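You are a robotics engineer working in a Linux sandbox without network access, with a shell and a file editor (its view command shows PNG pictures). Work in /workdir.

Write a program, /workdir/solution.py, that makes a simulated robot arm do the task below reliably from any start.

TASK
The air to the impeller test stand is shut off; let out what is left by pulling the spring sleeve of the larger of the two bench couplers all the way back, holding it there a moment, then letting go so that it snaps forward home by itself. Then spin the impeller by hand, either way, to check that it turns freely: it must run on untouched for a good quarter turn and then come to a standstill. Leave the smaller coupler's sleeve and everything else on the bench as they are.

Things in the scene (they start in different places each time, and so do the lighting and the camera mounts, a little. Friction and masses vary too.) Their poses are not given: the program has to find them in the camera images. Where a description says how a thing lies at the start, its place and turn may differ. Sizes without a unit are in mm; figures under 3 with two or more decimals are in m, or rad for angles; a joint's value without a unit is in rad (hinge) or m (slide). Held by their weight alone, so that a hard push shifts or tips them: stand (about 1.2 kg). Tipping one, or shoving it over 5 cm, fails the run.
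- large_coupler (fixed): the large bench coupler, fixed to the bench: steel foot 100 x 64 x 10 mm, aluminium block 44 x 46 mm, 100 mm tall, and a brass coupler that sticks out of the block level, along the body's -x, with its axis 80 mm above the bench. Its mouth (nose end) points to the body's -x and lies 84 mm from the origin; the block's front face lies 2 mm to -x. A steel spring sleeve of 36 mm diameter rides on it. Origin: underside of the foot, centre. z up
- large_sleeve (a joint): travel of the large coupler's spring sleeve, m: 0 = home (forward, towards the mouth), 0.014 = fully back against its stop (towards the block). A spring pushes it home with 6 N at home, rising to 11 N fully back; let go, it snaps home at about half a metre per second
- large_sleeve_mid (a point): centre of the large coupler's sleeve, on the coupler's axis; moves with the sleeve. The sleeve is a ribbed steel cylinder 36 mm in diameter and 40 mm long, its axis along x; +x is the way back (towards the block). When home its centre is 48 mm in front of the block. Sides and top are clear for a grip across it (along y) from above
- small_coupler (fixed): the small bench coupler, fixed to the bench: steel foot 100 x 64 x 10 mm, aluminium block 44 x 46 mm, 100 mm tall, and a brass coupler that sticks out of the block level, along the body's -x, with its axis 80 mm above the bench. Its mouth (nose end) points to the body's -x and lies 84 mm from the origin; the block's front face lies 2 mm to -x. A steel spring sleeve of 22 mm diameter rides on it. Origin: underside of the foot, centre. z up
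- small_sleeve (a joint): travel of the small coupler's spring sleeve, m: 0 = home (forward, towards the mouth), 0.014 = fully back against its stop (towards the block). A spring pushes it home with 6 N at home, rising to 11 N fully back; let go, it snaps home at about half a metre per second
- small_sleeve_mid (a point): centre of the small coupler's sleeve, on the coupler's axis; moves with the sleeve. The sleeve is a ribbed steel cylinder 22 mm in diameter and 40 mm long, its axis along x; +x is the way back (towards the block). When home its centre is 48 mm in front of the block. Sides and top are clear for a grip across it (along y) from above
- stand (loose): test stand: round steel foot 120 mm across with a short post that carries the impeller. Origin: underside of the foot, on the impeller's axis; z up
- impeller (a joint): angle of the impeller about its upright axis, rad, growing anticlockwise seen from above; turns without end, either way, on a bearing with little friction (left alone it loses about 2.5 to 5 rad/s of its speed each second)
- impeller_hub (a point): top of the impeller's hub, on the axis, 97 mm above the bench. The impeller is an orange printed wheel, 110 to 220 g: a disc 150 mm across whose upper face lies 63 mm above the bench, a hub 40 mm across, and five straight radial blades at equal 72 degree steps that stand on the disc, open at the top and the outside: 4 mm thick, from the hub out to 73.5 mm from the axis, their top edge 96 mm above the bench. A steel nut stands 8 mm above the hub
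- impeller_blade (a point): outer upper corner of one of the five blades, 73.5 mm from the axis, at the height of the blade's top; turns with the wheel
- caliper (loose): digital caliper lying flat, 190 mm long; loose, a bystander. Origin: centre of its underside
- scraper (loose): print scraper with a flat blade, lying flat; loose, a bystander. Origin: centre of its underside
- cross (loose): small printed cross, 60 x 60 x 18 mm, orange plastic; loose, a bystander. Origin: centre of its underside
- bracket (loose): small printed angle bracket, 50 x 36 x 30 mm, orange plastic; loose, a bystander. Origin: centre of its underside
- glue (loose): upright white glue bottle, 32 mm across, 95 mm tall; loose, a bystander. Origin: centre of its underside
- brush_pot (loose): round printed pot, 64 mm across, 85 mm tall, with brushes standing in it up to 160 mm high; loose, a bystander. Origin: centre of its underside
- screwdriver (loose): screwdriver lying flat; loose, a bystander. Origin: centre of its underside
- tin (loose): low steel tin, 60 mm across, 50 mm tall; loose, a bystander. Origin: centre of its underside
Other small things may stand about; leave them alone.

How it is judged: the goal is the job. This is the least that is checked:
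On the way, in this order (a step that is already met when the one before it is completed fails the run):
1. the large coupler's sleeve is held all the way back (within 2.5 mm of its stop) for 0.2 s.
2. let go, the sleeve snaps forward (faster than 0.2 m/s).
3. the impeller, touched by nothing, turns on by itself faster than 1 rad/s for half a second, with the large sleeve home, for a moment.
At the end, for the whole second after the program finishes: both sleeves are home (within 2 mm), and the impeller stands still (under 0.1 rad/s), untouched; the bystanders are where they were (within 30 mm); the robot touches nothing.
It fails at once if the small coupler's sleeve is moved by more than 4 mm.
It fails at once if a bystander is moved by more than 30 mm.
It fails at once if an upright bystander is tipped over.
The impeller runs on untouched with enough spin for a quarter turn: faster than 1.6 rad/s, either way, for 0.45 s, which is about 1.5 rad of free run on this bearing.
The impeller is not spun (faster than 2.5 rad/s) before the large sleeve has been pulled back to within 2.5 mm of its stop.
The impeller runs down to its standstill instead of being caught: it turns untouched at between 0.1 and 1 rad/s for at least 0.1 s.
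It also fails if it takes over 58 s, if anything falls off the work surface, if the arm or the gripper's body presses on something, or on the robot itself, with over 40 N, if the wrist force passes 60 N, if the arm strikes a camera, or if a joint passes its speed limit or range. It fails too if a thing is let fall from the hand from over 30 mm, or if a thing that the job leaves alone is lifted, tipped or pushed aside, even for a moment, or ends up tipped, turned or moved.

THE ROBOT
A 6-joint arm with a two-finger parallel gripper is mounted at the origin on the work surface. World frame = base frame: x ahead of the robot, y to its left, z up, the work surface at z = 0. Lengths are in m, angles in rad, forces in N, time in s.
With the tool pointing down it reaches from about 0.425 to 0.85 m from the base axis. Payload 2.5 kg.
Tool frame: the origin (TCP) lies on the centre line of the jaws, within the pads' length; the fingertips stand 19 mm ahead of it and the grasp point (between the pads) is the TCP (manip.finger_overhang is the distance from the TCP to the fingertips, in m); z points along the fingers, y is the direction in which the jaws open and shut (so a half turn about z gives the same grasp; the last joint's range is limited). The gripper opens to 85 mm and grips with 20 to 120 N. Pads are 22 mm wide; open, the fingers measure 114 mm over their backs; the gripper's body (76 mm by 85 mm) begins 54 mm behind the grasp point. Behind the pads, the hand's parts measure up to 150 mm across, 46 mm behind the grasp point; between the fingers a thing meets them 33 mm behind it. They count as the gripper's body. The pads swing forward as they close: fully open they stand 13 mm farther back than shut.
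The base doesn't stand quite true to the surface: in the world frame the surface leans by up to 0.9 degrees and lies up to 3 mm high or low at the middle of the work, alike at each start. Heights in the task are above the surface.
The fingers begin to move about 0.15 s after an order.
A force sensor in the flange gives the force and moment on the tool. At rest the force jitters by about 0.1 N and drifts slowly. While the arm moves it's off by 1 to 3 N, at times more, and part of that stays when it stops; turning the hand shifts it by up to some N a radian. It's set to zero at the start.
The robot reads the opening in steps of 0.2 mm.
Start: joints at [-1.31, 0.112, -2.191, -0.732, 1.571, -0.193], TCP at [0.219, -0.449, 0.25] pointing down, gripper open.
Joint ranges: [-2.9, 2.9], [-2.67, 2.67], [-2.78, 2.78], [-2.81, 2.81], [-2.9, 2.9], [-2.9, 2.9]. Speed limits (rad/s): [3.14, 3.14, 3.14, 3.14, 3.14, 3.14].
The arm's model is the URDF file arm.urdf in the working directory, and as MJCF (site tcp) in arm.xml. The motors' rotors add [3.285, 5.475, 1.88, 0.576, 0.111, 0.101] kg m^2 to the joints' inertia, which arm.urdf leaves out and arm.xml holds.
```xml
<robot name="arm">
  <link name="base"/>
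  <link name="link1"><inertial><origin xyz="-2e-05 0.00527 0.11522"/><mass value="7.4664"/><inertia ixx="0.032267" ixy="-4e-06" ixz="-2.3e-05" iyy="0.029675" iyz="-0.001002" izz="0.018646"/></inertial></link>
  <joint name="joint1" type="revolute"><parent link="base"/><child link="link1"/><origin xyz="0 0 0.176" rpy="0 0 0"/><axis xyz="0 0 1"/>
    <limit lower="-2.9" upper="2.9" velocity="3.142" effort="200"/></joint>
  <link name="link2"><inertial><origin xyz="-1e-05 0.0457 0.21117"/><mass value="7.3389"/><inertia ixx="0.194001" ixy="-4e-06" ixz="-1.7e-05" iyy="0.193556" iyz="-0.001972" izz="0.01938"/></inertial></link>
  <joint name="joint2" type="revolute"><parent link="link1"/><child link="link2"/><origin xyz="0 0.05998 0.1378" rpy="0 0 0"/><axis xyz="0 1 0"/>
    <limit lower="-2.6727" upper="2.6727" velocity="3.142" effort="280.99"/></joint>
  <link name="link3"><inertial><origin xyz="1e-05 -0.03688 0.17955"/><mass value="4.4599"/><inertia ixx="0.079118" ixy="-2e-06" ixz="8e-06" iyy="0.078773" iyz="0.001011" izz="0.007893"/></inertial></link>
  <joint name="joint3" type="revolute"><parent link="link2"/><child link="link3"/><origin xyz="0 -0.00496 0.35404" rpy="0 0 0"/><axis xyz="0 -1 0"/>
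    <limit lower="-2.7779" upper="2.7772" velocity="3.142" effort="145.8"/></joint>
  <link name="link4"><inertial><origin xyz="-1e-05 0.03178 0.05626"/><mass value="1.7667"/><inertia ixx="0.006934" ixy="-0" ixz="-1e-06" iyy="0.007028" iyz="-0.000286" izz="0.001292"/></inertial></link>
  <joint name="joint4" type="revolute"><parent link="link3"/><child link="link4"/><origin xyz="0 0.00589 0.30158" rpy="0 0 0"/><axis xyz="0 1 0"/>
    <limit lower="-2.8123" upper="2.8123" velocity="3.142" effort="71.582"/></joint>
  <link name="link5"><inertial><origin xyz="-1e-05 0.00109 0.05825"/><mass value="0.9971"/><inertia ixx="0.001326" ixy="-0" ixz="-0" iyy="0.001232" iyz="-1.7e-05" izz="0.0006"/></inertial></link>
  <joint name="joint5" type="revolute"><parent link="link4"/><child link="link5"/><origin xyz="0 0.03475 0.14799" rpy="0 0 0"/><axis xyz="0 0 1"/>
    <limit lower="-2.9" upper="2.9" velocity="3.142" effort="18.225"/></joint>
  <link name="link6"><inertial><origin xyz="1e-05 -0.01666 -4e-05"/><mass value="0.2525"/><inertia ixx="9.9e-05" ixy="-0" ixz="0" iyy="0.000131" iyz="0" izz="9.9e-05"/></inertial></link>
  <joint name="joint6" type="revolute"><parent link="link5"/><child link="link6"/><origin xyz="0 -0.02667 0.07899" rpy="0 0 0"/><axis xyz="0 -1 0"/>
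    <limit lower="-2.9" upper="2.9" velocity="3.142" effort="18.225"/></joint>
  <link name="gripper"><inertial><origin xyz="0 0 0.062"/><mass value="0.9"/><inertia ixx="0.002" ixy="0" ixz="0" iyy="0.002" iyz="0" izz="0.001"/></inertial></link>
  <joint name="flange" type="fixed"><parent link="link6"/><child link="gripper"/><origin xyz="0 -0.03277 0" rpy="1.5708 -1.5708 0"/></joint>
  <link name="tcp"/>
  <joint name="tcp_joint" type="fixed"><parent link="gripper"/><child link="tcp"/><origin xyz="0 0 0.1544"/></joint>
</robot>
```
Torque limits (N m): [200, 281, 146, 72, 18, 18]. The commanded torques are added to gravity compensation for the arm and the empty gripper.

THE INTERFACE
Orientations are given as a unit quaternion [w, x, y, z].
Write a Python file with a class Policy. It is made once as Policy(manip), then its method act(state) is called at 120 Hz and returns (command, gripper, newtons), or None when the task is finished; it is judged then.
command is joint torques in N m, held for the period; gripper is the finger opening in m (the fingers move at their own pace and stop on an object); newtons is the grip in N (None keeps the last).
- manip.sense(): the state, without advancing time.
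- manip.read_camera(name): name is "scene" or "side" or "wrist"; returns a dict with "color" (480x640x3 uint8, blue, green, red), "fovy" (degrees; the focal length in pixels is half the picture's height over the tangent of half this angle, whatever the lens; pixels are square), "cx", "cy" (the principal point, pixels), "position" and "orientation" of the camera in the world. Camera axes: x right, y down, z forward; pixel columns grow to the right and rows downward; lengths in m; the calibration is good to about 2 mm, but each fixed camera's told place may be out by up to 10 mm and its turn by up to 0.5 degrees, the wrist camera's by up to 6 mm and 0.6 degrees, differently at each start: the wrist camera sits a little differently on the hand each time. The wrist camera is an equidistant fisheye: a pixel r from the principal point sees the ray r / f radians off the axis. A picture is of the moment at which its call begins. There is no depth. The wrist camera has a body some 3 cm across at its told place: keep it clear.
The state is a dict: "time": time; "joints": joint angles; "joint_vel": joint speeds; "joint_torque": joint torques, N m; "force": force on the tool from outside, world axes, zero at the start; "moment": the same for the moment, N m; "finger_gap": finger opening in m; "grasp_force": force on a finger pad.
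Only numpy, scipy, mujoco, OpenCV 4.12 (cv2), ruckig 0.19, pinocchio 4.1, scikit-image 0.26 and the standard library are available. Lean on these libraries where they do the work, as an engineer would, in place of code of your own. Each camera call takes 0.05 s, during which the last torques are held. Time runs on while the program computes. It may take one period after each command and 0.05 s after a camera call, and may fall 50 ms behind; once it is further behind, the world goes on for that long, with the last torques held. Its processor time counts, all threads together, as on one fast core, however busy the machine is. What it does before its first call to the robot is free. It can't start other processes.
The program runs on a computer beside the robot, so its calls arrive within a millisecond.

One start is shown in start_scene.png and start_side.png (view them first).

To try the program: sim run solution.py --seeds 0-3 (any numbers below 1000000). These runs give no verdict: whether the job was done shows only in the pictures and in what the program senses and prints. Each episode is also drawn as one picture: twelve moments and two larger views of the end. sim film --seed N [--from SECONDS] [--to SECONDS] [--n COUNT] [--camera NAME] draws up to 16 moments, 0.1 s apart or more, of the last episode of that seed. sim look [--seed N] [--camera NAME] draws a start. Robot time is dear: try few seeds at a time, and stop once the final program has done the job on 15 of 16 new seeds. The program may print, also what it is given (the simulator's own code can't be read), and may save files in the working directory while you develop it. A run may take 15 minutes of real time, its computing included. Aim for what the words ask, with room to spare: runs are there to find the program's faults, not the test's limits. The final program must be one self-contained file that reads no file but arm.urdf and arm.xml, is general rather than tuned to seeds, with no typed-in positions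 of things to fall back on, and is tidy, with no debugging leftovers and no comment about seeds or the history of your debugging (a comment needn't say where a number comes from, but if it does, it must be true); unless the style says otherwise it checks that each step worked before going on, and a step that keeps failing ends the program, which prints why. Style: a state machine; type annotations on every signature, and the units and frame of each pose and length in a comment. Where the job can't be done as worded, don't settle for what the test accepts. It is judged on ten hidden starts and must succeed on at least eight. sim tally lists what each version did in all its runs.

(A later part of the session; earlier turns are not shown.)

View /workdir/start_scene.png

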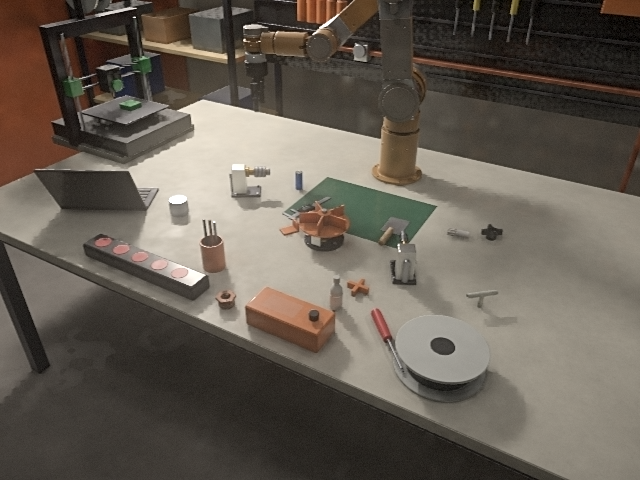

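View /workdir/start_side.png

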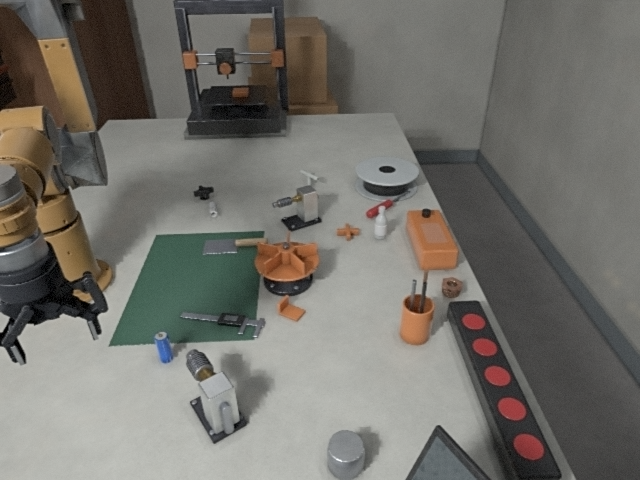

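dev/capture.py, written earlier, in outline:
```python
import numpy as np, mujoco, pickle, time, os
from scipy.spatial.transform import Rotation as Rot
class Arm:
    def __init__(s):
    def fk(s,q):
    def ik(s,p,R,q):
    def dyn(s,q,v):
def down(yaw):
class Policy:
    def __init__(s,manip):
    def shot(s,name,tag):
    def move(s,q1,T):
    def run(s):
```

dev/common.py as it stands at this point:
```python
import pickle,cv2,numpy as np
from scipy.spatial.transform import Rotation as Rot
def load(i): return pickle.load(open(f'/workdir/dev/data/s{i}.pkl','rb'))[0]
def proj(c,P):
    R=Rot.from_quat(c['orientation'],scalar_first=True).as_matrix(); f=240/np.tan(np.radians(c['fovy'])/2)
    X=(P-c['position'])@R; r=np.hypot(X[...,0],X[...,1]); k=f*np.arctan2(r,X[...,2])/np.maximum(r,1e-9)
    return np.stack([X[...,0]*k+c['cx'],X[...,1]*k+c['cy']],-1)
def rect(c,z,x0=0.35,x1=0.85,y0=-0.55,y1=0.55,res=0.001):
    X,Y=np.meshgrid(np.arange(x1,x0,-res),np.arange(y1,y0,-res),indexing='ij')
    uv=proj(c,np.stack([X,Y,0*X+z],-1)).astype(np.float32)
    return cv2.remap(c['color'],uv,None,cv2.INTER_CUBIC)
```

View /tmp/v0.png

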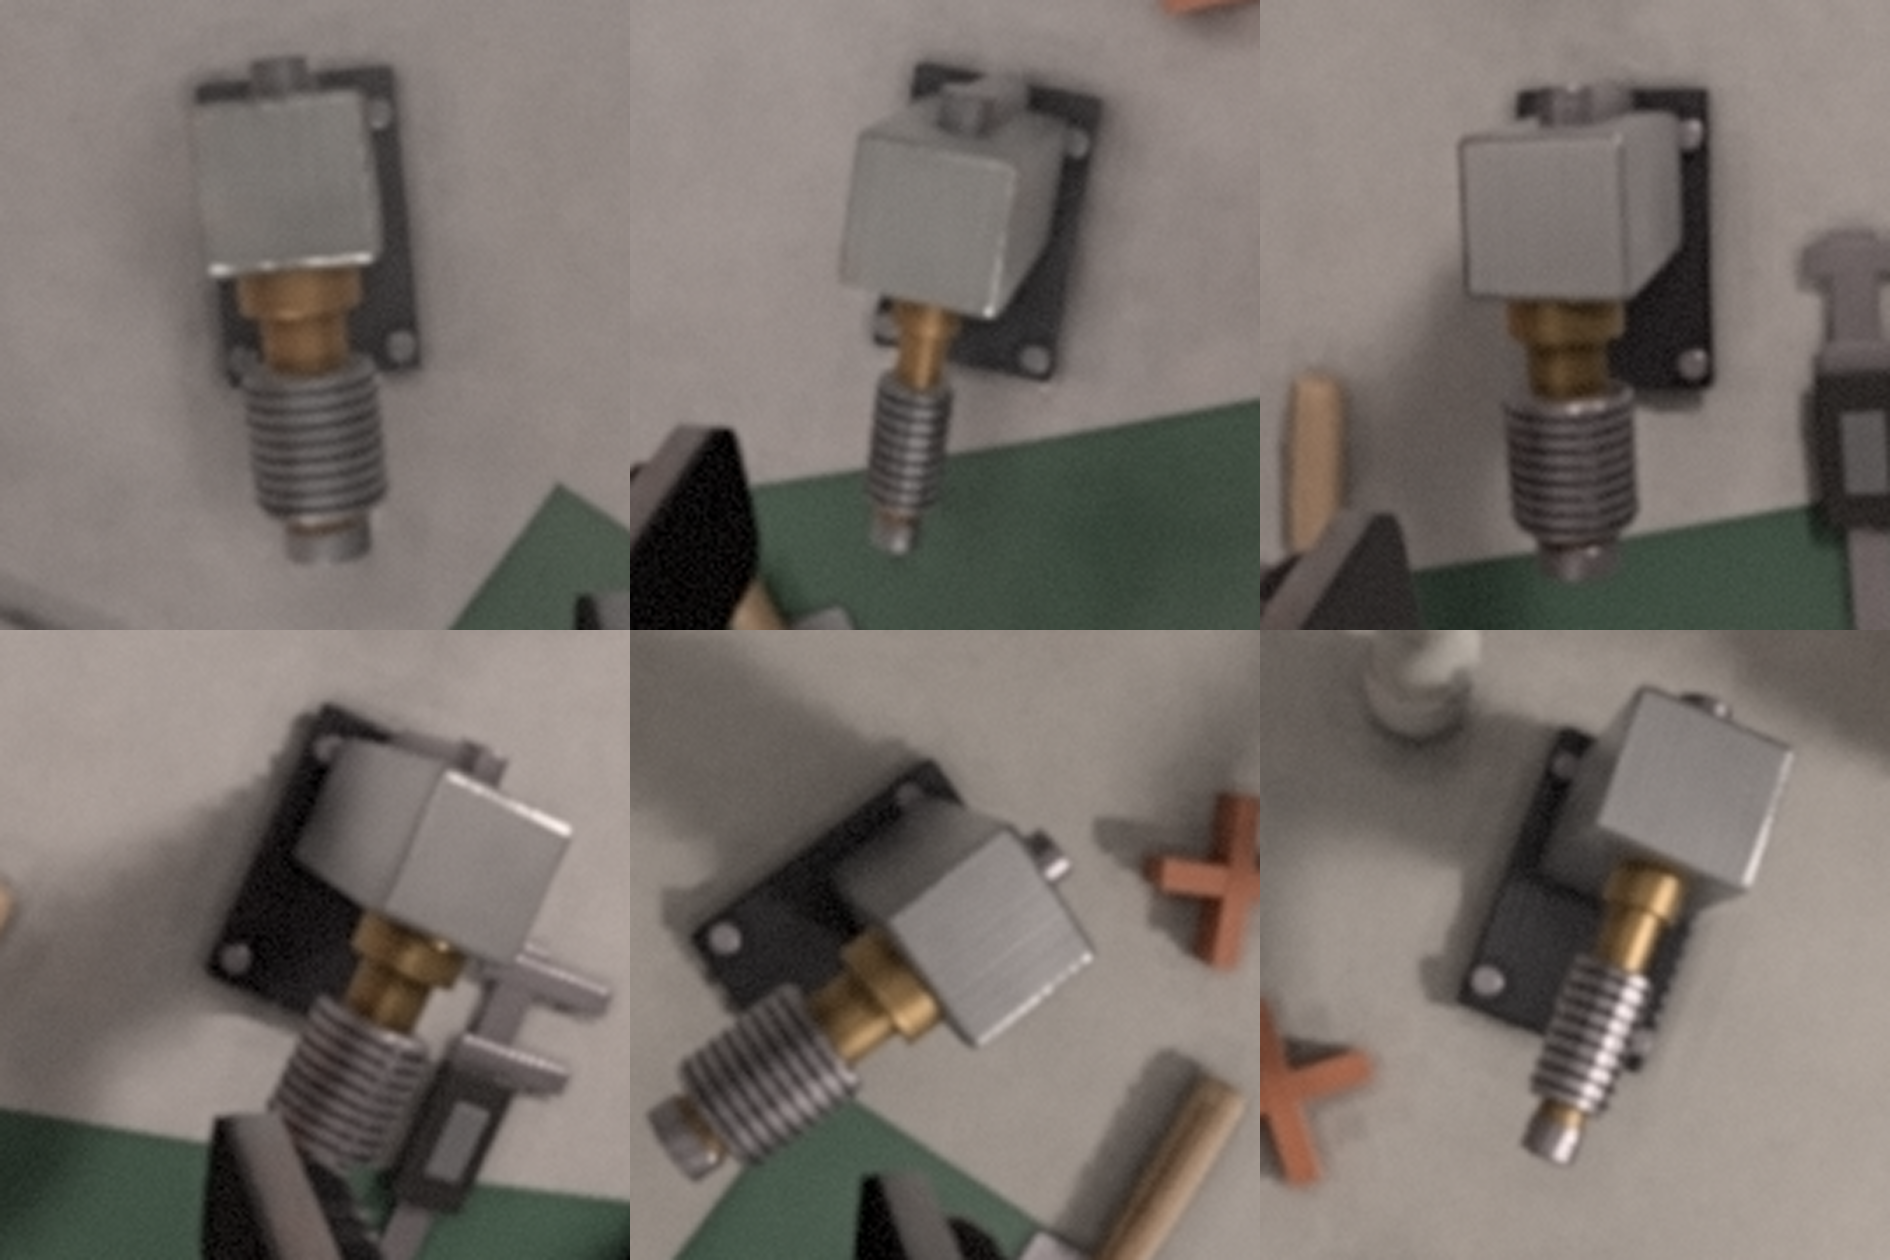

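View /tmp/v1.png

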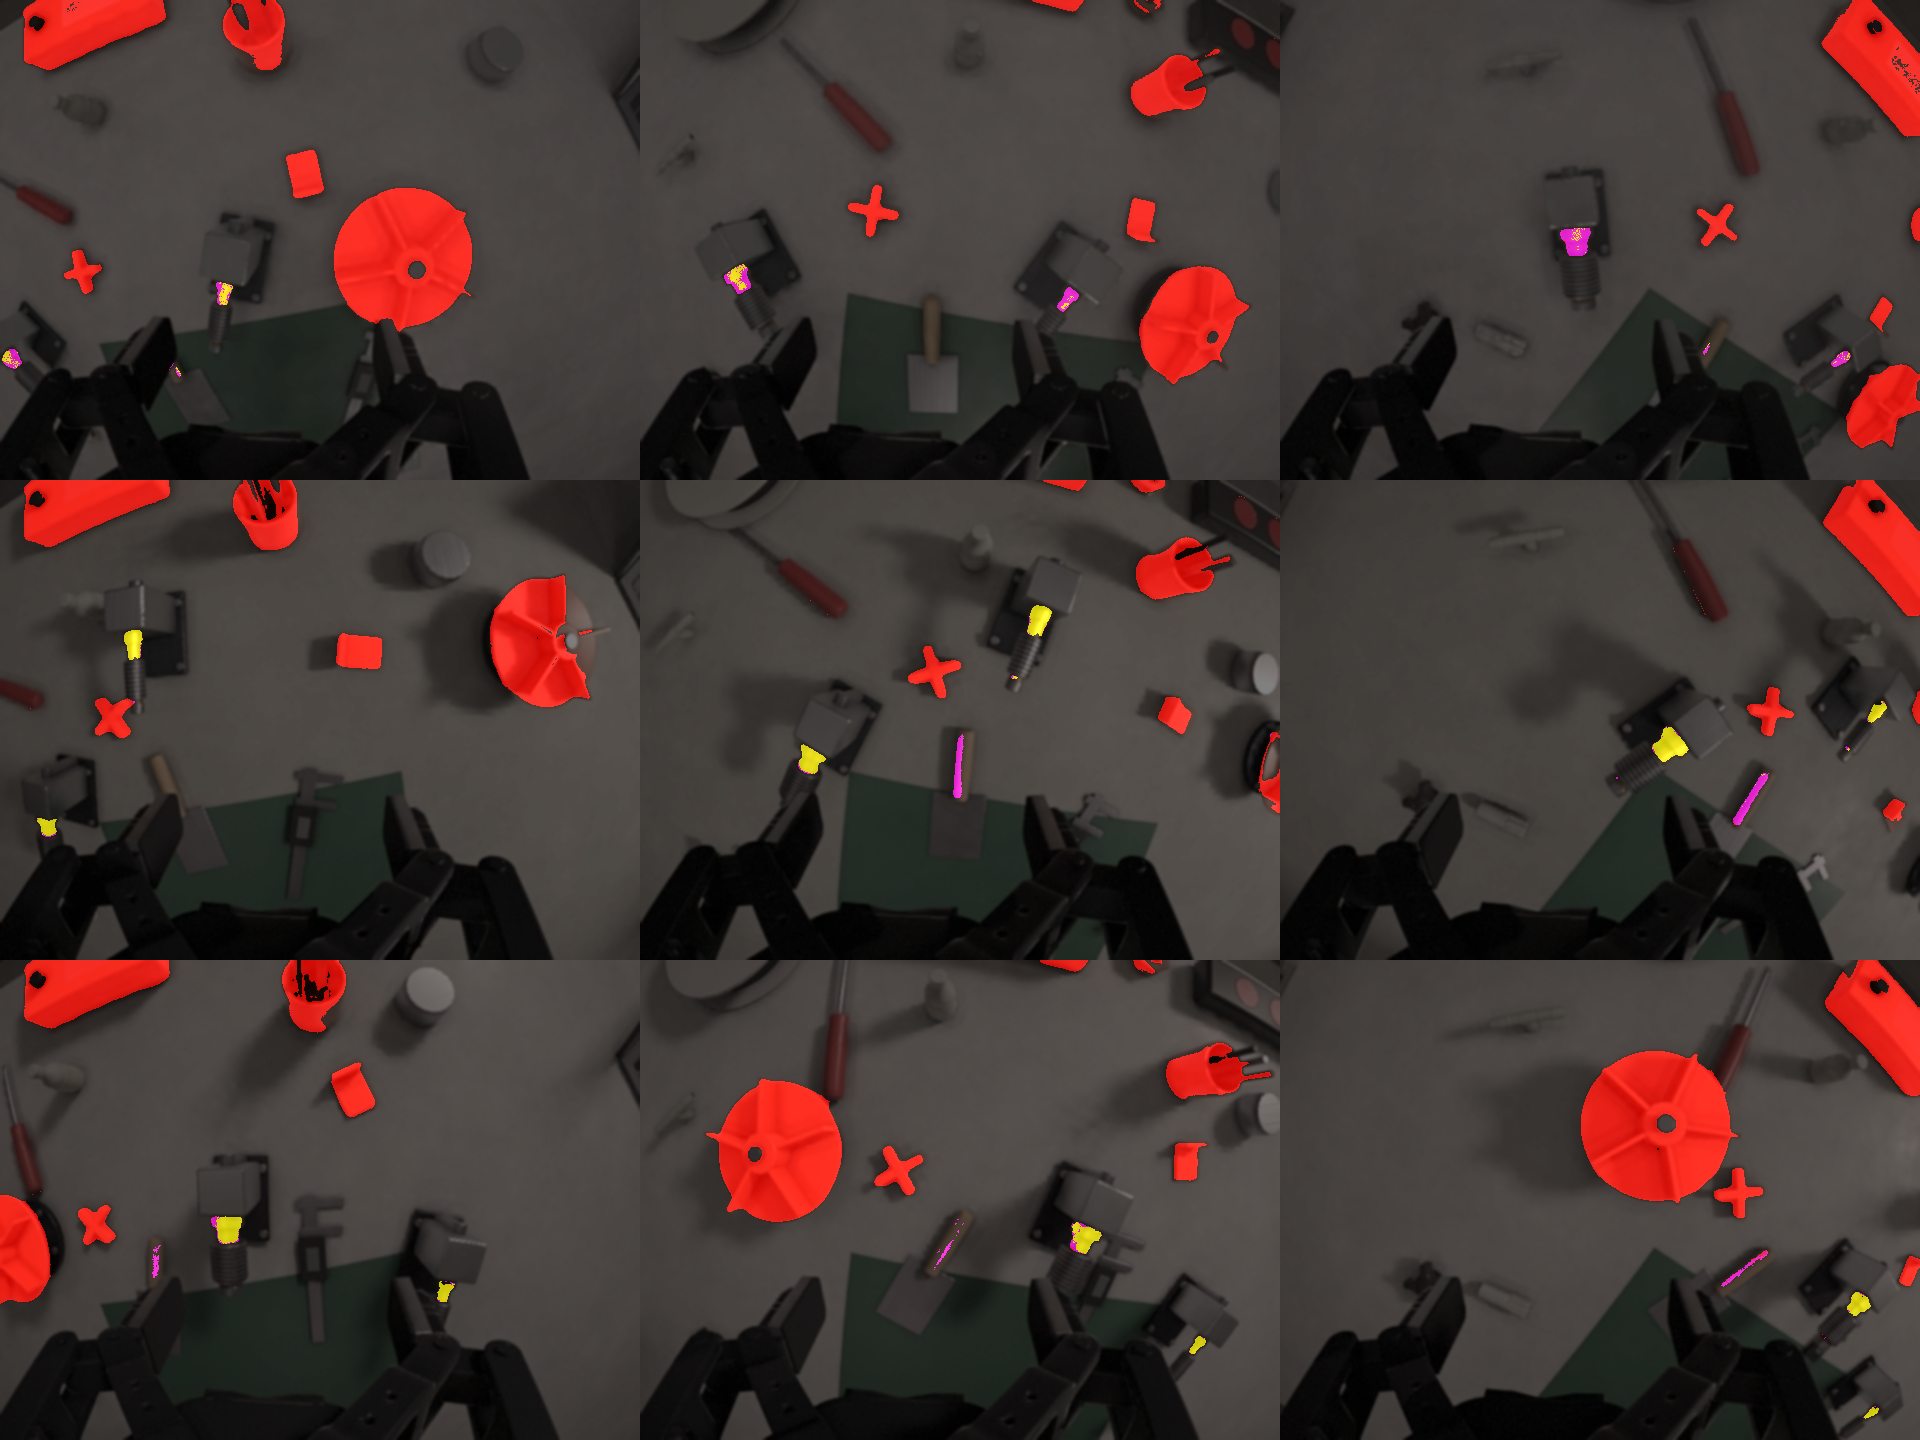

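```bash
cd /workdir; python3 - <<'EOF'
import sys; sys.path.insert(0,'dev')
from capture import *; from common import *
np.set_printoptions(precision=4,suppress=True,linewidth=200)
a=Arm()
for i in (1,2,3,5):
  for c in load(i):
    p,R,_=a.fk(c['q']); Rc=Rot.from_quat(c['orientation'],scalar_first=True).as_matrix()
    print(i,R.T@(c['position']-p),Rot.from_matrix(R.T@Rc).as_rotvec(),round(c['fovy'],2),round(c['cx'],1),round(c['cy'],1))
q=np.array([-0.19,0.07,-2.15,-0.65,1.57,-0.19])
for r in (0.35,0.38,0.425,0.5,0.7,0.8):
  for z in (0.08,0.2): print(r,z,a.ik(np.array([r,0,z]),down(0),q))
s,l=pickle.load(open('dev/data/s1.pkl','rb')); l=np.array(l); print(abs(l[:,13:19]-l[:,1:7]).max(0), np.diff(l[:,31:37],axis=0).std(0))
import ruckig; print([x for x in dir(ruckig) if x[0]!='_'])
EOF
```

```text
1 [ 0.0839  0.0159 -0.1246] [-0.2602 -0.2618  1.5565] 65.71 318.8 241.1
1 [ 0.0839  0.0159 -0.1246] [-0.2602 -0.2618  1.5564] 65.71 318.8 241.1
1 [ 0.0839  0.0159 -0.1246] [-0.2602 -0.2618  1.5564] 65.71 318.8 241.1
1 [ 0.0839  0.0159 -0.1247] [-0.2602 -0.2617  1.5564] 65.71 318.8 241.1
2 [ 0.0839  0.0159 -0.1246] [-0.2602 -0.2618  1.5565] 65.71 318.8 241.1
2 [ 0.0839  0.0159 -0.1247] [-0.2602 -0.2618  1.5565] 65.71 318.8 241.1
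2 [ 0.0839  0.0159 -0.1246] [-0.2602 -0.2618  1.5565] 65.71 318.8 241.1
2 [ 0.0839  0.0159 -0.1247] [-0.2602 -0.2618  1.5564] 65.71 318.8 241.1
3 [ 0.0839  0.0159 -0.1246] [-0.2602 -0.2618  1.5565] 65.71 318.8 241.1
3 [ 0.0839  0.0159 -0.1246] [-0.2602 -0.2618  1.5565] 65.71 318.8 241.1
3 [ 0.0839  0.0159 -0.1246] [-0.2602 -0.2618  1.5565] 65.71 318.8 241.1
3 [ 0.0839  0.0159 -0.1246] [-0.2602 -0.2618  1.5564] 65.71 318.8 241.1
5 [ 0.0839  0.0159 -0.1247] [-0.2602 -0.2617  1.5565] 65.71 318.8 241.1
5 [ 0.0839  0.0159 -0.1247] [-0.2602 -0.2617  1.5565] 65.71 318.8 241.1
5 [ 0.0839  0.0159 -0.1246] [-0.2602 -0.2618  1.5565] 65.71 318.8 241.1
5 [ 0.0839  0.0159 -0.1247] [-0.2602 -0.2618  1.5565] 65.71 318.8 241.1
0.35 0.08 [-0.2768  0.8149 -2.8394 -2.0835  1.5708 -0.2768]
0.35 0.2 [-0.2768 -0.1727 -2.7133 -0.9698  1.5708 -0.2768]
0.38 0.08 [-0.2545  0.7142 -2.7343 -1.8777  1.5708 -0.2545]
0.38 0.2 [-0.2545 -0.0649 -2.6325 -0.9968  1.5708 -0.2545]
0.425 0.08 [-0.227   0.6577 -2.5812 -1.6681  1.5708 -0.227 ]
0.425 0.2 [-0.227   0.0659 -2.5015 -0.9967  1.5708 -0.227 ]
0.5 0.08 [-0.1925  0.6666 -2.3256 -1.4214  1.5708 -0.1925]
0.5 0.2 [-0.1925  0.2447 -2.2655 -0.9395  1.5708 -0.1925]
0.7 0.08 [-0.1371  0.9113 -1.5629 -0.9034  1.5708 -0.1371]
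0.7 0.2 [-0.1371  0.6763 -1.5179 -0.6234  1.5708 -0.1371]
0.8 0.08 [-0.1199  1.1265 -1.0518 -0.6075  1.5708 -0.1199]
0.8 0.2 [-0.1199  0.9403 -0.9992 -0.3687  1.5708 -0.1199]
[0.0013 0.0009 0.0009 0.0023 0.0019 0.0029] [1.0098 0.2914 0.1245 0.0496 0.02   0.0052]
['Bound', 'BrakeProfile', 'Continuous', 'ControlInterface', 'Discrete', 'DurationDiscretization', 'Error', 'ErrorExecutionTimeCalculation', 'ErrorInvalidInput', 'ErrorPositionalLimits', 'ErrorSynchronizationCalculation', 'Finished', 'InputParameter', 'No', 'OutputParameter', 'Phase', 'Position', 'Profile', 'Result', 'Ruckig', 'RuckigError', 'Synchronization', 'Time', 'TimeIfNecessary', 'Trajectory', 'Velocity', 'Working']
```

```bash
cd /workdir; cat > solution.py <<'EOF'
"""Vent the large bench coupler, then spin the impeller and watch it run down.

Units are m, rad, s and N, and poses are in the world (base) frame, unless a comment says otherwise.
Other frames:
  bench   the world frame, raised and leaned so that the work surface is its plane z = 0
  body    a coupler's or the stand's own frame: origin under its foot, z up; on a coupler +x is the way back
  tool    origin at the TCP, z along the fingers, y along the jaws' travel; the wrist camera is on its +x side
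  camera  x right, y down, z forward
"""
from __future__ import annotations

from dataclasses import dataclass, field, replace
from enum import Enum, auto
from typing import Any, Callable, Generator, TypeVar

import cv2
import mujoco
import numpy as np
import ruckig
from scipy.optimize import least_squares

cv2.setNumThreads(1)

Array = np.ndarray
T = TypeVar("T")
Steps = Generator[None, None, T]  # work that yields once per control period and returns a T

PERIOD = 1 / 120
TIME_LIMIT = 56.0
ATTEMPTS = 3
UP = np.array([0.0, 0.0, 1.0])

# Couplers: m, body frame.
AXIS_HEIGHT = 0.080
FOOT = np.array([[-0.050, -0.032, 0.0], [0.050, 0.032, 0.010]])  # opposite corners
BLOCK = np.array([[-0.002, -0.023, 0.0], [0.042, 0.023, 0.100]])  # opposite corners
SLEEVE_FRONT, SLEEVE_MID, SLEEVE_REAR = -0.070, -0.050, -0.030  # x, sleeve at home
BRASS_MID = -0.016  # x of the bare brass between sleeve and block
LARGE_RADIUS, SMALL_RADIUS = 0.018, 0.011
SLEEVE_STROKE = 0.014

# Impeller: m, body frame, with a blade along +x.
DISC_RADIUS, DISC_TOP = 0.075, 0.063
HUB_RADIUS = 0.020
BLADE_REACH, BLADE_TOP, BLADE_THICKNESS = 0.0735, 0.096, 0.004
BLADE_PITCH = 2 * np.pi / 5  # rad

# Looking.
SURVEY_BEARINGS = (-0.66, -0.22, 0.22, 0.66)  # rad about the base axis
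SURVEY_RADIUS, SURVEY_RANGE = 0.59, 0.35  # m: radius of the arc aimed at, and the camera's distance from it
CLOSE_RANGE = 0.265  # m from the camera to a thing that it inspects
AIM_ABOVE_AXIS = 0.2  # rad: keeps the thing aimed at clear of the fingers in the picture
FINGER_ROW = 295  # px: the fingers may cover the picture below this row
MIN_REACH = 0.41  # m from the base axis to the TCP

# Pulling the sleeve.
OPEN_GAP, APPROACH_GAP = 0.085, 0.064  # m between the pads
GRIP_FORCE = 60.0
STOP_FORCE = 22.0  # pull at the stop: twice the spring's greatest force
GIVE = 0.0015  # m/s per N by which the hand yields to a force error
HOLD_TIME = 0.8
BUMP_FORCE = 12.0  # a change of force that ends a guarded move

# Spinning the impeller.
PUSH_RADIUS = 0.054  # m from the impeller's axis to the shut fingers
PUSH_DEPTH = 0.017  # m from the blades' top down to the fingertips
TAKE_UP = 0.36  # rad that the fingers creep to meet the blade
RUN_UP = 0.9  # rad over which they then speed it up
LAUNCH_SPEED = 7.0  # rad/s
EXIT_TIME, EXIT_RISE = 0.5, 0.105  # s and m of the rise that ends the stroke


class StepFailed(Exception):
    """A step's own check found that it did not work."""


# ---------------------------------------------------------------------------------------------- geometry

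def rotation(vector: Any) -> Array:
    """Matrix of a rotation vector (rad)."""
    return cv2.Rodrigues(np.asarray(vector, float))[0]


def wrap(angle: Any, period: float = 2 * np.pi) -> Any:
    """The angle (rad) brought within half a period of zero."""
    return (angle + period / 2) % period - period / 2


def heading(angle: Any) -> Array:
    """Level unit vectors at the given angles (rad) from +x."""
    return np.stack([np.cos(angle), np.sin(angle), np.zeros_like(angle)], -1)


def bearing(vector: Array) -> float:
    """Angle (rad) of a vector from +x, seen from above."""
    return float(np.arctan2(vector[1], vector[0]))


def smooth_step(u: float) -> float:
    """Minimum-jerk rise from 0 to 1 as u goes from 0 to 1."""
    u = min(max(u, 0.0), 1.0)
    return u ** 3 * (10 - 15 * u + 6 * u * u)


def pointing_down(yaw: float) -> Array:
    """Tool axes in the world with the fingers down and tool x at `yaw` (rad)."""
    return rotation(yaw * UP) @ np.diag([1.0, -1.0, -1.0])


@dataclass(frozen=True)
class Pose:
    """A frame's origin (m) and axes (columns) in its parent frame."""
    p: Array
    R: Array

    def __mul__(self, child: Pose) -> Pose:
        return Pose(self.p + self.R @ child.p, self.R @ child.R)

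    def inverse(self) -> Pose:
        return Pose(-self.R.T @ self.p, self.R.T)

    def apply(self, points: Any) -> Array:
        """Points (m) of this frame, in the parent frame."""
        return np.asarray(points) @ self.R.T + self.p

    def shifted(self, offset: Array) -> Pose:
        """The frame moved by `offset` (m, parent frame)."""
        return Pose(self.p + offset, self.R)


# ---------------------------------------------------------------------------------------------- pictures

class View:
    """One picture of the wrist fisheye, white-balanced on the grey bench."""

    def __init__(self, shot: dict[str, Any]) -> None:
        axes = np.zeros(9)
        mujoco.mju_quat2Mat(axes, np.asarray(shot["orientation"], float))
        self.told = Pose(np.asarray(shot["position"], float), axes.reshape(3, 3))  # camera in the world
        self.focal = shot["color"].shape[0] / 2 / np.tan(np.radians(shot["fovy"]) / 2)  # px
        self.centre = np.array([shot["cx"], shot["cy"]])  # px
        image = cv2.GaussianBlur(shot["color"].astype(np.float32), (0, 0), 0.8)
        pixels = image[:FINGER_ROW:6, ::6].reshape(-1, 3)
        grey = pixels[np.ptp(pixels, axis=1) < 0.3 * pixels.max(axis=1)]
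        white = np.median(grey if len(grey) else pixels, axis=0)
        self.image = cv2.transform(image, np.diag(1 / np.maximum(white, 1.0)))  # BGR, the bench near 1

    def project(self, points: Array, mount: Pose) -> Array:
        """Pixels of world points (m); `mount` is the true camera in the told camera frame."""
        local = (self.told * mount).inverse().apply(points)
        off_axis = np.maximum(np.hypot(local[..., 0], local[..., 1]), 1e-9)
        return self.centre + local[..., :2] * (self.focal * np.arctan2(off_axis, local[..., 2]) / off_axis)[..., None]

    def on_level(self, pixel: Array, height: float) -> Array:
        """World point (m) at z = `height` that a pixel sees, going by the told camera pose."""
        offset = (pixel - self.centre) / self.focal
        angle = np.linalg.norm(offset)
        ray = self.told.R @ np.append(offset * np.sinc(angle / np.pi), np.cos(angle))
        return self.told.p + ray * (height - self.told.p[2]) / ray[2]

    def shows(self, pixels: Array, margin: float = 0.0) -> Array:
        """Which pixels lie in the picture, clear of the fingers, by `margin` (px)."""
        return np.all((pixels >= margin) & (pixels < np.array([self.image.shape[1], FINGER_ROW]) - 1 - margin), -1)

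    def hue_mask(self, low: float, high: float) -> Array:
        """Strongly coloured pixels with a hue between `low` and `high` (degrees)."""
        return cv2.inRange(cv2.cvtColor(self.image, cv2.COLOR_BGR2HSV), (low, 0.33, 0.2), (high, 1.0, 100.0))


def sample(image: Array, pixels: Array) -> Array:
    """The image interpolated at an array of (column, row) pixels."""
    grid = pixels.reshape(pixels.shape[0], -1, 2).astype(np.float32)
    return cv2.remap(image, grid, None, cv2.INTER_LINEAR).reshape(pixels.shape[:-1] + image.shape[2:])
EOF
```

```bash
cd /workdir; python3 - <<'EOF'
s=open('solution.py').read()
s=s.replace('''  # BGR, the bench near 1
''','''  # BGR, the bench near 1

    @cached_property
    def tensor(self) -> Array:
        """Structure tensor (xx, xy, yy) of the colours, their square root taken to bring out the dark parts."""
        root = cv2.sqrt(self.image + 0.05)
        gx, gy = (cv2.Sobel(root, cv2.CV_32F, k, 1 - k, scale=1 / 8) for k in (1, 0))
        return cv2.merge([cv2.transform(a * b, np.full((1, 3), 1 / 3)) for a, b in ((gx, gx), (gx, gy), (gy, gy))])

    def edge_strength(self, pixels: Array, normals: Array) -> Array:
        """How much faster the colour changes along the unit `normals` than across them, per px."""
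        xx, xy, yy = np.moveaxis(sample(self.tensor, pixels), -1, 0)
        nx, ny = normals[..., 0], normals[..., 1]
        along = np.maximum(xx * nx * nx + 2 * xy * nx * ny + yy * ny * ny, 0)
        return np.maximum(np.sqrt(along) - np.sqrt(np.maximum(xx + yy - along, 0)), 0)
''')
s=s.replace("from typing","from functools import cached_property\nfrom typing")
s=s.replace('''    def on_level(''','''    def project_edges(self, edges: Array, mount: Pose) -> tuple[Array, Array]:
        """Pixels of the middles of short world segments (..., 2 ends, 3; m), and their unit normals there."""
        ends = self.project(edges, mount)
        normals = (ends[..., 1, :] - ends[..., 0, :])[..., ::-1] * (1, -1)
        return ends.mean(-2), normals / np.maximum(np.linalg.norm(normals, axis=-1, keepdims=True), 1e-9)

    def on_level(''')
s+='''

# ---------------------------------------------------------------------------------------------- edge models

def polyline(points: Any) -> Array:
    """The segments (n, 2 ends, 3) between successive points."""
    points = np.asarray(points)
    return np.stack([points[:-1], points[1:]], 1)


def line(start: Any, end: Any, pieces: int) -> Array:
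    """A straight edge cut into segments, its corners left out."""
    return polyline(np.linspace(start, end, pieces + 3))[1:-1]


def hidden_by(box: Array, points: Array, eye: Array) -> Array:
    """Which points an axis-aligned box (two corners) hides from the eye; m, all in one frame."""
    crossings = (box[:, None] - points) / (eye - points + 1e-12)
    return np.maximum(crossings.min(0).max(1), 0) < crossings.max(0).min(1)


def sleeve_edges(radius: float, eye: Array) -> Array:
    """Outline of a sleeve at home as seen from `eye`; m, body frame."""
    toward = np.arctan2(eye[2] - AXIS_HEIGHT, eye[1])
    spread = np.arccos(radius / np.hypot(eye[2] - AXIS_HEIGHT, eye[1]))
    angles = toward + np.linspace(-spread, spread, 9)
    front, rear = (np.column_stack([np.full(9, x), radius * np.cos(angles), AXIS_HEIGHT + radius * np.sin(angles)])
                   for x in (SLEEVE_FRONT, SLEEVE_REAR))
    return np.concatenate([line(front[0], rear[0], 14), line(front[-1], rear[-1], 14)])


def coupler_edges(radius: float, eye: Array) -> Array:
    """Edges of a coupler's block, foot and sleeve that show from `eye`; m, body frame."""
    order = ((0, 0), (1, 0), (1, 1), (0, 1), (0, 0))
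    top, foot = [], []
    for (i, j), (k, m) in zip(order, order[1:]):
        top.append(line((BLOCK[i, 0], BLOCK[j, 1], BLOCK[1, 2]), (BLOCK[k, 0], BLOCK[m, 1], BLOCK[1, 2]), 12))
        start, end = np.array([FOOT[i, 0], FOOT[j, 1], 0.0]), np.array([FOOT[k, 0], FOOT[m, 1], 0.0])
        side_shows = (eye - (start + end) / 2) @ (start + end) > 0
        lift = 0.0 if side_shows else FOOT[1, 2] * UP
        foot.append(line(start + lift, end + lift, 16))
    foot = np.concatenate(foot)
    barrel = np.array([[-0.084, -radius, AXIS_HEIGHT - radius], [0.056, radius, AXIS_HEIGHT + radius]])
    pad = np.array([[-0.003], [0.003]])
    hidden = hidden_by(BLOCK + pad, foot[:, 0], eye) | hidden_by(barrel + pad, foot[:, 0], eye)
    return np.concatenate([*top, foot[~hidden], sleeve_edges(radius, eye)])


def blade_edges() -> Array:
    """Both upper edges of each blade; m, body frame."""
    blade = np.concatenate([line((HUB_RADIUS, y, BLADE_TOP), (BLADE_REACH, y, BLADE_TOP), 8)
                            for y in (-BLADE_THICKNESS / 2, BLADE_THICKNESS / 2)])
    return np.concatenate([blade @ rotation(k * BLADE_PITCH * UP).T for k in range(5)])


def rim_edges() -> Array:
    """The rims of the impeller's disc and hub; m, body frame."""
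    return np.concatenate([polyline(radius * heading(np.linspace(0, 2 * np.pi, pieces + 1)) + height * UP)
                           for radius, height, pieces in ((DISC_RADIUS, DISC_TOP, 90), (HUB_RADIUS, BLADE_TOP, 20))])


BLADE_EDGES = blade_edges()
IMPELLER_EDGES = np.concatenate([rim_edges(), BLADE_EDGES])


# ---------------------------------------------------------------------------------------------- scene

@dataclass
class Thing:
    """A coupler or the impeller."""
    place: Array  # x, y (m) and yaw (rad) of the body in the bench frame
    sleeve_radius: float | None = None  # m; None for the impeller
    support: float = 0.0  # share of its edges that the pictures bear out

    def edges(self, eye: Array) -> Array:
        """Its edges as seen from `eye`; m, body frame."""
        return IMPELLER_EDGES if self.sleeve_radius is None else coupler_edges(self.sleeve_radius, eye)


@dataclass
class Calibration:
    """The small errors of the set-up that are fitted along with the things' places."""
    values: Array = field(default_factory=lambda: np.zeros(9))
    SPREAD = np.array([0.004] * 3 + [0.007] * 3 + [0.003, 0.01, 0.01])  # what is expected of each value

    @property
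    def mount(self) -> Pose:
        """The true camera in the told camera frame: values 0-2 (m) and 3-5 (rotation vector, rad)."""
        return Pose(self.values[:3], rotation(self.values[3:6]))

    def body(self, place: Array) -> Pose:
        """World pose of a body at `place`; value 6 is the bench's height mid-work (m), 7-8 its lean (rad)."""
        lean, pivot = rotation([*self.values[7:9], 0.0]), np.array([SURVEY_RADIUS, 0.0, 0.0])
        bench = Pose(pivot - lean @ pivot + self.values[6] * UP, lean)
        return bench * Pose(np.array([place[0], place[1], 0.0]), rotation(place[2] * UP))


@dataclass
class Match:
    """Edges of one thing, and where one picture shows them."""
    view: View
    edges: Array  # m, body frame
    pixels: Array
    normals: Array
    tried: int  # edges looked for, found or not


def best_shift(view: View, pixels: Array, normals: Array, reach: int) -> tuple[Array, float]:
    """The shift (px, within `reach`) that lays projected edges best on the picture, and its score from 0 to 1."""
    steps = np.linspace(-reach, reach, reach + 1)
    shifts = np.stack(np.meshgrid(steps, steps), -1).reshape(-1, 1, 2)
    strength = view.edge_strength(pixels + shifts, normals)
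    scores = (strength / (strength + 0.015)).mean(1)
    return shifts[scores.argmax(), 0], float(scores.max())


def match_edges(view: View, thing: Thing, calibration: Calibration, reach: int) -> Match | None:
    """Find a thing's edges in a picture, up to `reach` px from where they are expected; None if it is out of view."""
    body, mount = calibration.body(thing.place), calibration.mount
    edges = thing.edges(body.inverse().apply(view.told.p))
    pixels, normals = view.project_edges(body.apply(edges), mount)
    shown = view.shows(pixels, 5)
    if shown.mean() < 0.7:
        return None
    edges, pixels, normals = edges[shown], pixels[shown], normals[shown]
    pixels = pixels + best_shift(view, pixels, normals, reach)[0]
    offsets = np.linspace(-3, 3, 25)
    strength = view.edge_strength(pixels[:, None] + offsets[:, None] * normals[:, None], normals[:, None])
    peak = (strength * np.exp(-(offsets / 4) ** 2)).argmax(1)
    found = (strength.max(1) > 0.008) & (peak > 0) & (peak < len(offsets) - 1)
    return Match(view, edges[found], (pixels + offsets[peak, None] * normals)[found], normals[found], len(edges))


def misfit(match: Match, body: Pose, mount: Pose) -> Array:
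    """Distances (px) of a match's projected edges from those in the picture."""
    return ((match.view.project(body.apply(match.edges.mean(1)), mount) - match.pixels) * match.normals).sum(1)


def adjust(views: list[View], things: list[Thing], calibration: Calibration) -> Steps[None]:
    """Fit the things' places and the calibration to the edges in all the views, in place."""
    for reach in (14, 2, 0):
        matches: list[tuple[int, Match]] = []
        for view in views:
            for index, thing in enumerate(things):
                if (match := match_edges(view, thing, calibration, reach)) is not None:
                    matches.append((index, match))
            yield

        def residuals(x: Array) -> Array:
            trial = Calibration(x[:9])
            mount, bodies = trial.mount, [trial.body(place) for place in x[9:].reshape(-1, 3)]
            return np.concatenate([*(misfit(match, bodies[i], mount) for i, match in matches),
                                   2 * x[:9] / Calibration.SPREAD])

        start = np.concatenate([calibration.values, *(thing.place for thing in things)])
        fit = least_squares(residuals, start, loss="soft_l1", f_scale=0.7, x_scale=0.005, max_nfev=6).x
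        calibration.values = fit[:9]
        for thing, place in zip(things, fit[9:].reshape(-1, 3)):
            thing.place = place
        yield
    for index, thing in enumerate(things):
        own = [match for i, match in matches if i == index]
        close = sum((abs(misfit(match, calibration.body(thing.place), calibration.mount)) < 1.5).sum() for match in own)
        thing.support = close / max(sum(match.tried for match in own), 1)


def blade_angle(view: View, place: Array, calibration: Calibration) -> float:
    """Bench-frame angle (rad, modulo the blade pitch) of the blades of the impeller that stands at `place`."""
    angles = np.linspace(0, BLADE_PITCH, 72, endpoint=False)
    edges = np.stack([calibration.body(np.array([*place[:2], angle])).apply(BLADE_EDGES) for angle in angles])
    strength = view.edge_strength(*view.project_edges(edges, calibration.mount))
    return float(angles[(strength / (strength + 0.015)).mean(1).argmax()])


def find_impeller(views: list[View]) -> Thing:
    """The impeller, roughly: the orange disc of its size with the least orange round it."""
    cell = 0.004  # m
    xs, ys = np.arange(0.2, 0.95, cell), np.arange(-0.75, 0.75, cell)
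    grid = np.stack(np.meshgrid(xs, ys, [DISC_TOP], indexing="ij"), -1)[:, :, 0]
    orange, seen = np.zeros((2, len(xs), len(ys)), np.float32)
    for view in views:
        pixels = view.project(grid, Calibration().mount)
        shown = view.shows(pixels)
        orange += shown * (sample(view.hue_mask(6, 26), pixels) > 127)
        seen += shown
    radius = np.hypot(*np.mgrid[-26:27, -26:27]) * cell
    disc, ring = radius < DISC_RADIUS, (radius > DISC_RADIUS + 0.005) & (radius < DISC_RADIUS + 0.025)
    score = cv2.filter2D(orange / np.maximum(seen, 1), -1, disc / disc.sum() - ring / ring.sum())
    if score.max() < 0.6:
        raise StepFailed("no orange disc of the impeller's size is in view")
    return Thing(np.array([*grid.reshape(-1, 3)[score.argmax(), :2], 0.0]))


def brass_spots(view: View) -> list[Array]:
    """World points (m) of the brass-coloured patches in a picture, were they at the couplers' height."""
    mask = cv2.morphologyEx(view.hue_mask(27, 60), cv2.MORPH_OPEN, np.ones((3, 3), np.uint8))
    _, _, stats, centres = cv2.connectedComponentsWithStats(mask)
    return [view.on_level(centre, AXIS_HEIGHT) for area, centre in zip(stats[1:, cv2.CC_STAT_AREA], centres[1:])
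            if 50 < area < 2500 and view.shows(centre, 10)]


def coupler_at(view: View, brass: Array) -> Thing | None:
    """The coupler whose brass is at `brass` (m, world), roughly; None if no ribbed sleeve adjoins it."""
    nominal = Calibration()

    def place(yaw: float) -> Array:
        return np.append((brass - BRASS_MID * heading(yaw))[:2], yaw)

    top = AXIS_HEIGHT + SMALL_RADIUS
    ribs = np.concatenate([polyline([(x, y, top) for y in np.linspace(-0.007, 0.007, 4)])
                           for x in np.linspace(SLEEVE_FRONT + 0.004, SLEEVE_REAR - 0.004, 25)])
    yaws = np.linspace(-np.pi, np.pi, 72, endpoint=False)
    turned = np.stack([nominal.body(place(yaw)).apply(ribs) for yaw in yaws])
    ribbing = np.median(view.edge_strength(*view.project_edges(turned, nominal.mount)), axis=1)
    if ribbing.max() < 0.006:
        return None
    trials = []
    for yaw in yaws[ribbing.argmax()] + np.radians(np.arange(-16, 17, 4)):
        body = nominal.body(place(yaw))
        for radius in (LARGE_RADIUS, SMALL_RADIUS):
            edges = body.apply(coupler_edges(radius, body.inverse().apply(view.told.p)))
            pixels, normals = view.project_edges(edges, nominal.mount)
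            score = best_shift(view, pixels, normals, 8)[1] * view.shows(pixels).mean()
            trials.append(Thing(place(yaw), radius, score))
    return max(trials, key=lambda thing: thing.support)
'''
open('solution.py','w').write(s)
EOF
cat > dev/t1.py <<'EOF'
import sys,time; sys.path[:0]=['/workdir','/workdir/dev']
from solution import *; from common import load
np.set_printoptions(precision=3,suppress=True,linewidth=200)
for i in range(1,9):
    t=time.process_time(); vs=[View(c) for c in load(i)]
    imp=find_impeller(vs); print('seed',i,imp.place,np.hypot(*imp.place[:2]),time.process_time()-t)
    for k,v in enumerate(vs):
        for b in brass_spots(v):
            t=time.process_time();c=coupler_at(v,b); print('  ',k,b,c and (c.place,c.sleeve_radius,round(c.support,2)),round(time.process_time()-t,3))
EOF
OMP_NUM_THREADS=1 python3 dev/t1.py
```

```text
seed 1 [ 0.504 -0.206  0.   ] 0.544474058151534 0.03448764999999998
   2 [0.458 0.325 0.08 ] None 0.006
   3 [0.455 0.319 0.08 ] (array([0.467, 0.329, 0.681]), 0.018, np.float64(0.65)) 0.015
seed 2 [0.652 0.002 0.   ] 0.6520030674774471 0.02676392999999999
   0 [ 0.382 -0.381  0.08 ] (array([ 0.396, -0.389, -0.489]), 0.018, np.float64(0.52)) 0.016
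   2 [0.466 0.315 0.08 ] None 0.005
   3 [0.473 0.307 0.08 ] (array([ 0.486,  0.297, -0.716]), 0.011, np.float64(0.63)) 0.016
seed 3 [ 0.576 -0.394  0.   ] 0.697862450630495 0.02683867000000001
   1 [0.658 0.048 0.08 ] None 0.005
   1 [0.656 0.038 0.08 ] None 0.003
   2 [0.657 0.043 0.08 ] (array([ 0.65 ,  0.029, -2.025]), 0.011, np.float64(0.21)) 0.014
   2 [0.477 0.237 0.08 ] None 0.003
   3 [0.66 0.04 0.08] (array([ 0.661,  0.025, -1.501]), 0.011, np.float64(0.28)) 0.015
   3 [0.486 0.232 0.08 ] (array([ 0.501,  0.226, -0.367]), 0.018, np.float64(0.51)) 0.013
seed 4 [0.86  0.134 0.   ] 0.8703769298413194 0.025229639999999942
   0 [ 0.577 -0.379  0.08 ] (array([ 0.592, -0.385, -0.384]), 0.018, np.float64(0.61)) 0.016
   3 [0.4   0.388 0.08 ] None 0.006
seed 5 [0.492 0.242 0.   ] 0.5482955407442237 0.02673893000000005
   0 [ 0.549 -0.247  0.08 ] (array([ 0.543, -0.262, -1.902]), 0.018, np.float64(0.37)) 0.014
   1 [ 0.55  -0.241  0.08 ] None 0.005
seed 6 [0.56  0.298 0.   ] 0.6343532139116195 0.024619710000000072
   1 [ 0.532 -0.031  0.08 ] (array([ 0.548, -0.034, -0.192]), 0.018, np.float64(0.51)) 0.016
   2 [ 0.535 -0.035  0.08 ] (array([ 0.551, -0.038, -0.209]), 0.018, np.float64(0.43)) 0.015
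seed 7 [ 0.496 -0.382  0.   ] 0.6260511161239153 0.024846370000000007
   1 [ 0.528 -0.055  0.08 ] (array([ 0.542, -0.063, -0.541]), 0.018, np.float64(0.56)) 0.014
   2 [0.502 0.137 0.08 ] None 0.005
   2 [ 0.533 -0.059  0.08 ] (array([ 0.547, -0.067, -0.506]), 0.018, np.float64(0.47)) 0.012
   3 [0.437 0.298 0.08 ] None 0.005
   3 [0.436 0.288 0.08 ] None 0.003
seed 8 [0.548 0.294 0.   ] 0.6218842335997922 0.027980019999999994
   0 [ 0.411 -0.385  0.08 ] (array([ 0.427, -0.386, -0.052]), 0.018, np.float64(0.62)) 0.014
```

```bash
cd /workdir; cat > dev/t2.py <<'EOF'
import sys,time; sys.path[:0]=['/workdir','/workdir/dev']
from solution import *; from common import load
for i in range(1,9):
    for k,c in enumerate(load(i)):
        v=View(c); h=cv2.cvtColor(v.image,cv2.COLOR_BGR2HSV)
        m=cv2.morphologyEx(v.hue_mask(3,70),cv2.MORPH_OPEN,np.ones((3,3),np.uint8)); n,l,st,ce=cv2.connectedComponentsWithStats(m)
        o=[]
        for j in range(1,n):
            if st[j,4]>40 and ce[j,1]<320:
                p=np.percentile(h[l==j],[10,50,90],axis=0)
                if p[1,0]>23 or st[j,4]>9000: o.append(f"({ce[j,0]:.0f},{ce[j,1]:.0f}) a{st[j,4]} h{p[:,0].round(0)} s{p[:,1].round(2)}")
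        print(i,k,*o,sep=' | ')
EOF
python3 dev/t2.py
```

```text
1 | 0 | (194,255) a15096 h[15. 17. 17.] s[0.45 0.51 0.62]
1 | 1 | (402,256) a14668 h[15. 16. 17.] s[0.42 0.45 0.52] | (223,293) a243 h[32. 33. 33.] s[0.36 0.4  0.45]
1 | 2 | (98,279) a465 h[30. 32. 33.] s[0.37 0.43 0.47] | (427,299) a212 h[32. 32. 33.] s[0.34 0.36 0.38]
1 | 3 | (296,240) a585 h[30. 31. 32.] s[0.36 0.39 0.42]
2 | 0 | (405,266) a605 h[33. 34. 35.] s[0.37 0.44 0.48]
2 | 1 | (179,159) a14306 h[18. 19. 19.] s[0.46 0.52 0.58]
2 | 2 | (431,161) a16595 h[17. 18. 19.] s[0.43 0.51 0.62] | (106,273) a125 h[33. 34. 35.] s[0.35 0.4  0.43]
2 | 3 | (317,231) a500 h[32. 34. 35.] s[0.35 0.41 0.45]
3 | 0 | (303,98) a16442 h[15. 17. 17.] s[0.45 0.51 0.65]
3 | 1 | (129,163) a177 h[34. 35. 37.] s[0.36 0.42 0.44] | (138,162) a108 h[34. 35. 36.] s[0.34 0.38 0.42]
3 | 2 | (396,138) a324 h[34. 35. 36.] s[0.36 0.42 0.48] | (169,280) a444 h[33. 35. 36.] s[0.36 0.4  0.44]
3 | 3 | (596,230) a190 h[33. 35. 35.] s[0.37 0.45 0.54] | (388,264) a570 h[34. 35. 36.] s[0.35 0.42 0.5 ]
4 | 0 | (289,98) a601 h[32. 37. 39.] s[0.35 0.41 0.47]
4 | 1 | (185,276) a11583 h[15. 16. 17.] s[0.45 0.52 0.58]
4 | 2 | (369,267) a14407 h[15. 16. 17.] s[0.44 0.49 0.58] | (57,317) a70 h[34. 36. 37.] s[0.34 0.38 0.42]
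4 | 3 | (206,247) a226 h[35. 37. 38.] s[0.34 0.38 0.41]
5 | 0 | (194,203) a381 h[34. 36. 37.] s[0.34 0.41 0.47]
5 | 1 | (434,209) a277 h[31. 35. 37.] s[0.36 0.46 0.5 ]
5 | 2 | (179,256) a12546 h[13. 14. 15.] s[0.46 0.52 0.64] | (591,292) a161 h[32. 35. 36.] s[0.36 0.42 0.5 ] | (329,307) a430 h[28. 33. 37.] s[0.37 0.45 0.53]
5 | 3 | (377,248) a15536 h[13. 14. 15.] s[0.46 0.51 0.64]
6 | 0 | (257,315) a298 h[34. 35. 37.] s[0.37 0.45 0.53]
6 | 1 | (227,268) a601 h[32. 36. 37.] s[0.38 0.45 0.52]
6 | 2 | (139,191) a13341 h[18. 19. 20.] s[0.48 0.54 0.59] | (444,278) a573 h[32. 35. 37.] s[0.37 0.44 0.52]
6 | 3 | (376,165) a17357 h[17. 18. 19.] s[0.44 0.49 0.59]
7 | 0 | (339,167) a17153 h[17. 18. 19.] s[0.45 0.51 0.6 ] | (86,317) a339 h[36. 37. 38.] s[0.37 0.41 0.47]
7 | 1 | (543,231) a10051 h[16. 18. 19.] s[0.4  0.51 0.69] | (251,268) a593 h[35. 37. 38.] s[0.37 0.42 0.47]
7 | 2 | (268,276) a93 h[27. 28. 29.] s[0.34 0.35 0.37] | (464,284) a542 h[36. 37. 38.] s[0.35 0.4  0.48] | (114,303) a103 h[36. 37. 38.] s[0.36 0.41 0.45]
7 | 3 | (304,268) a252 h[35. 37. 38.] s[0.36 0.43 0.47] | (312,274) a51 h[34. 36. 38.] s[0.34 0.38 0.43] | (428,303) a333 h[28. 28. 29.] s[0.34 0.35 0.37]
8 | 0 | (393,239) a615 h[35. 36. 36.] s[0.37 0.43 0.49]
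8 | 1 | (562,310) a259 h[34. 35. 37.] s[0.37 0.43 0.52]
8 | 2 | (140,201) a12917 h[17. 18. 18.] s[0.47 0.53 0.58] | (366,313) a301 h[29. 34. 35.] s[0.36 0.43 0.5 ]
8 | 3 | (369,177) a17030 h[16. 17. 18.] s[0.45 0.5  0.57]
```

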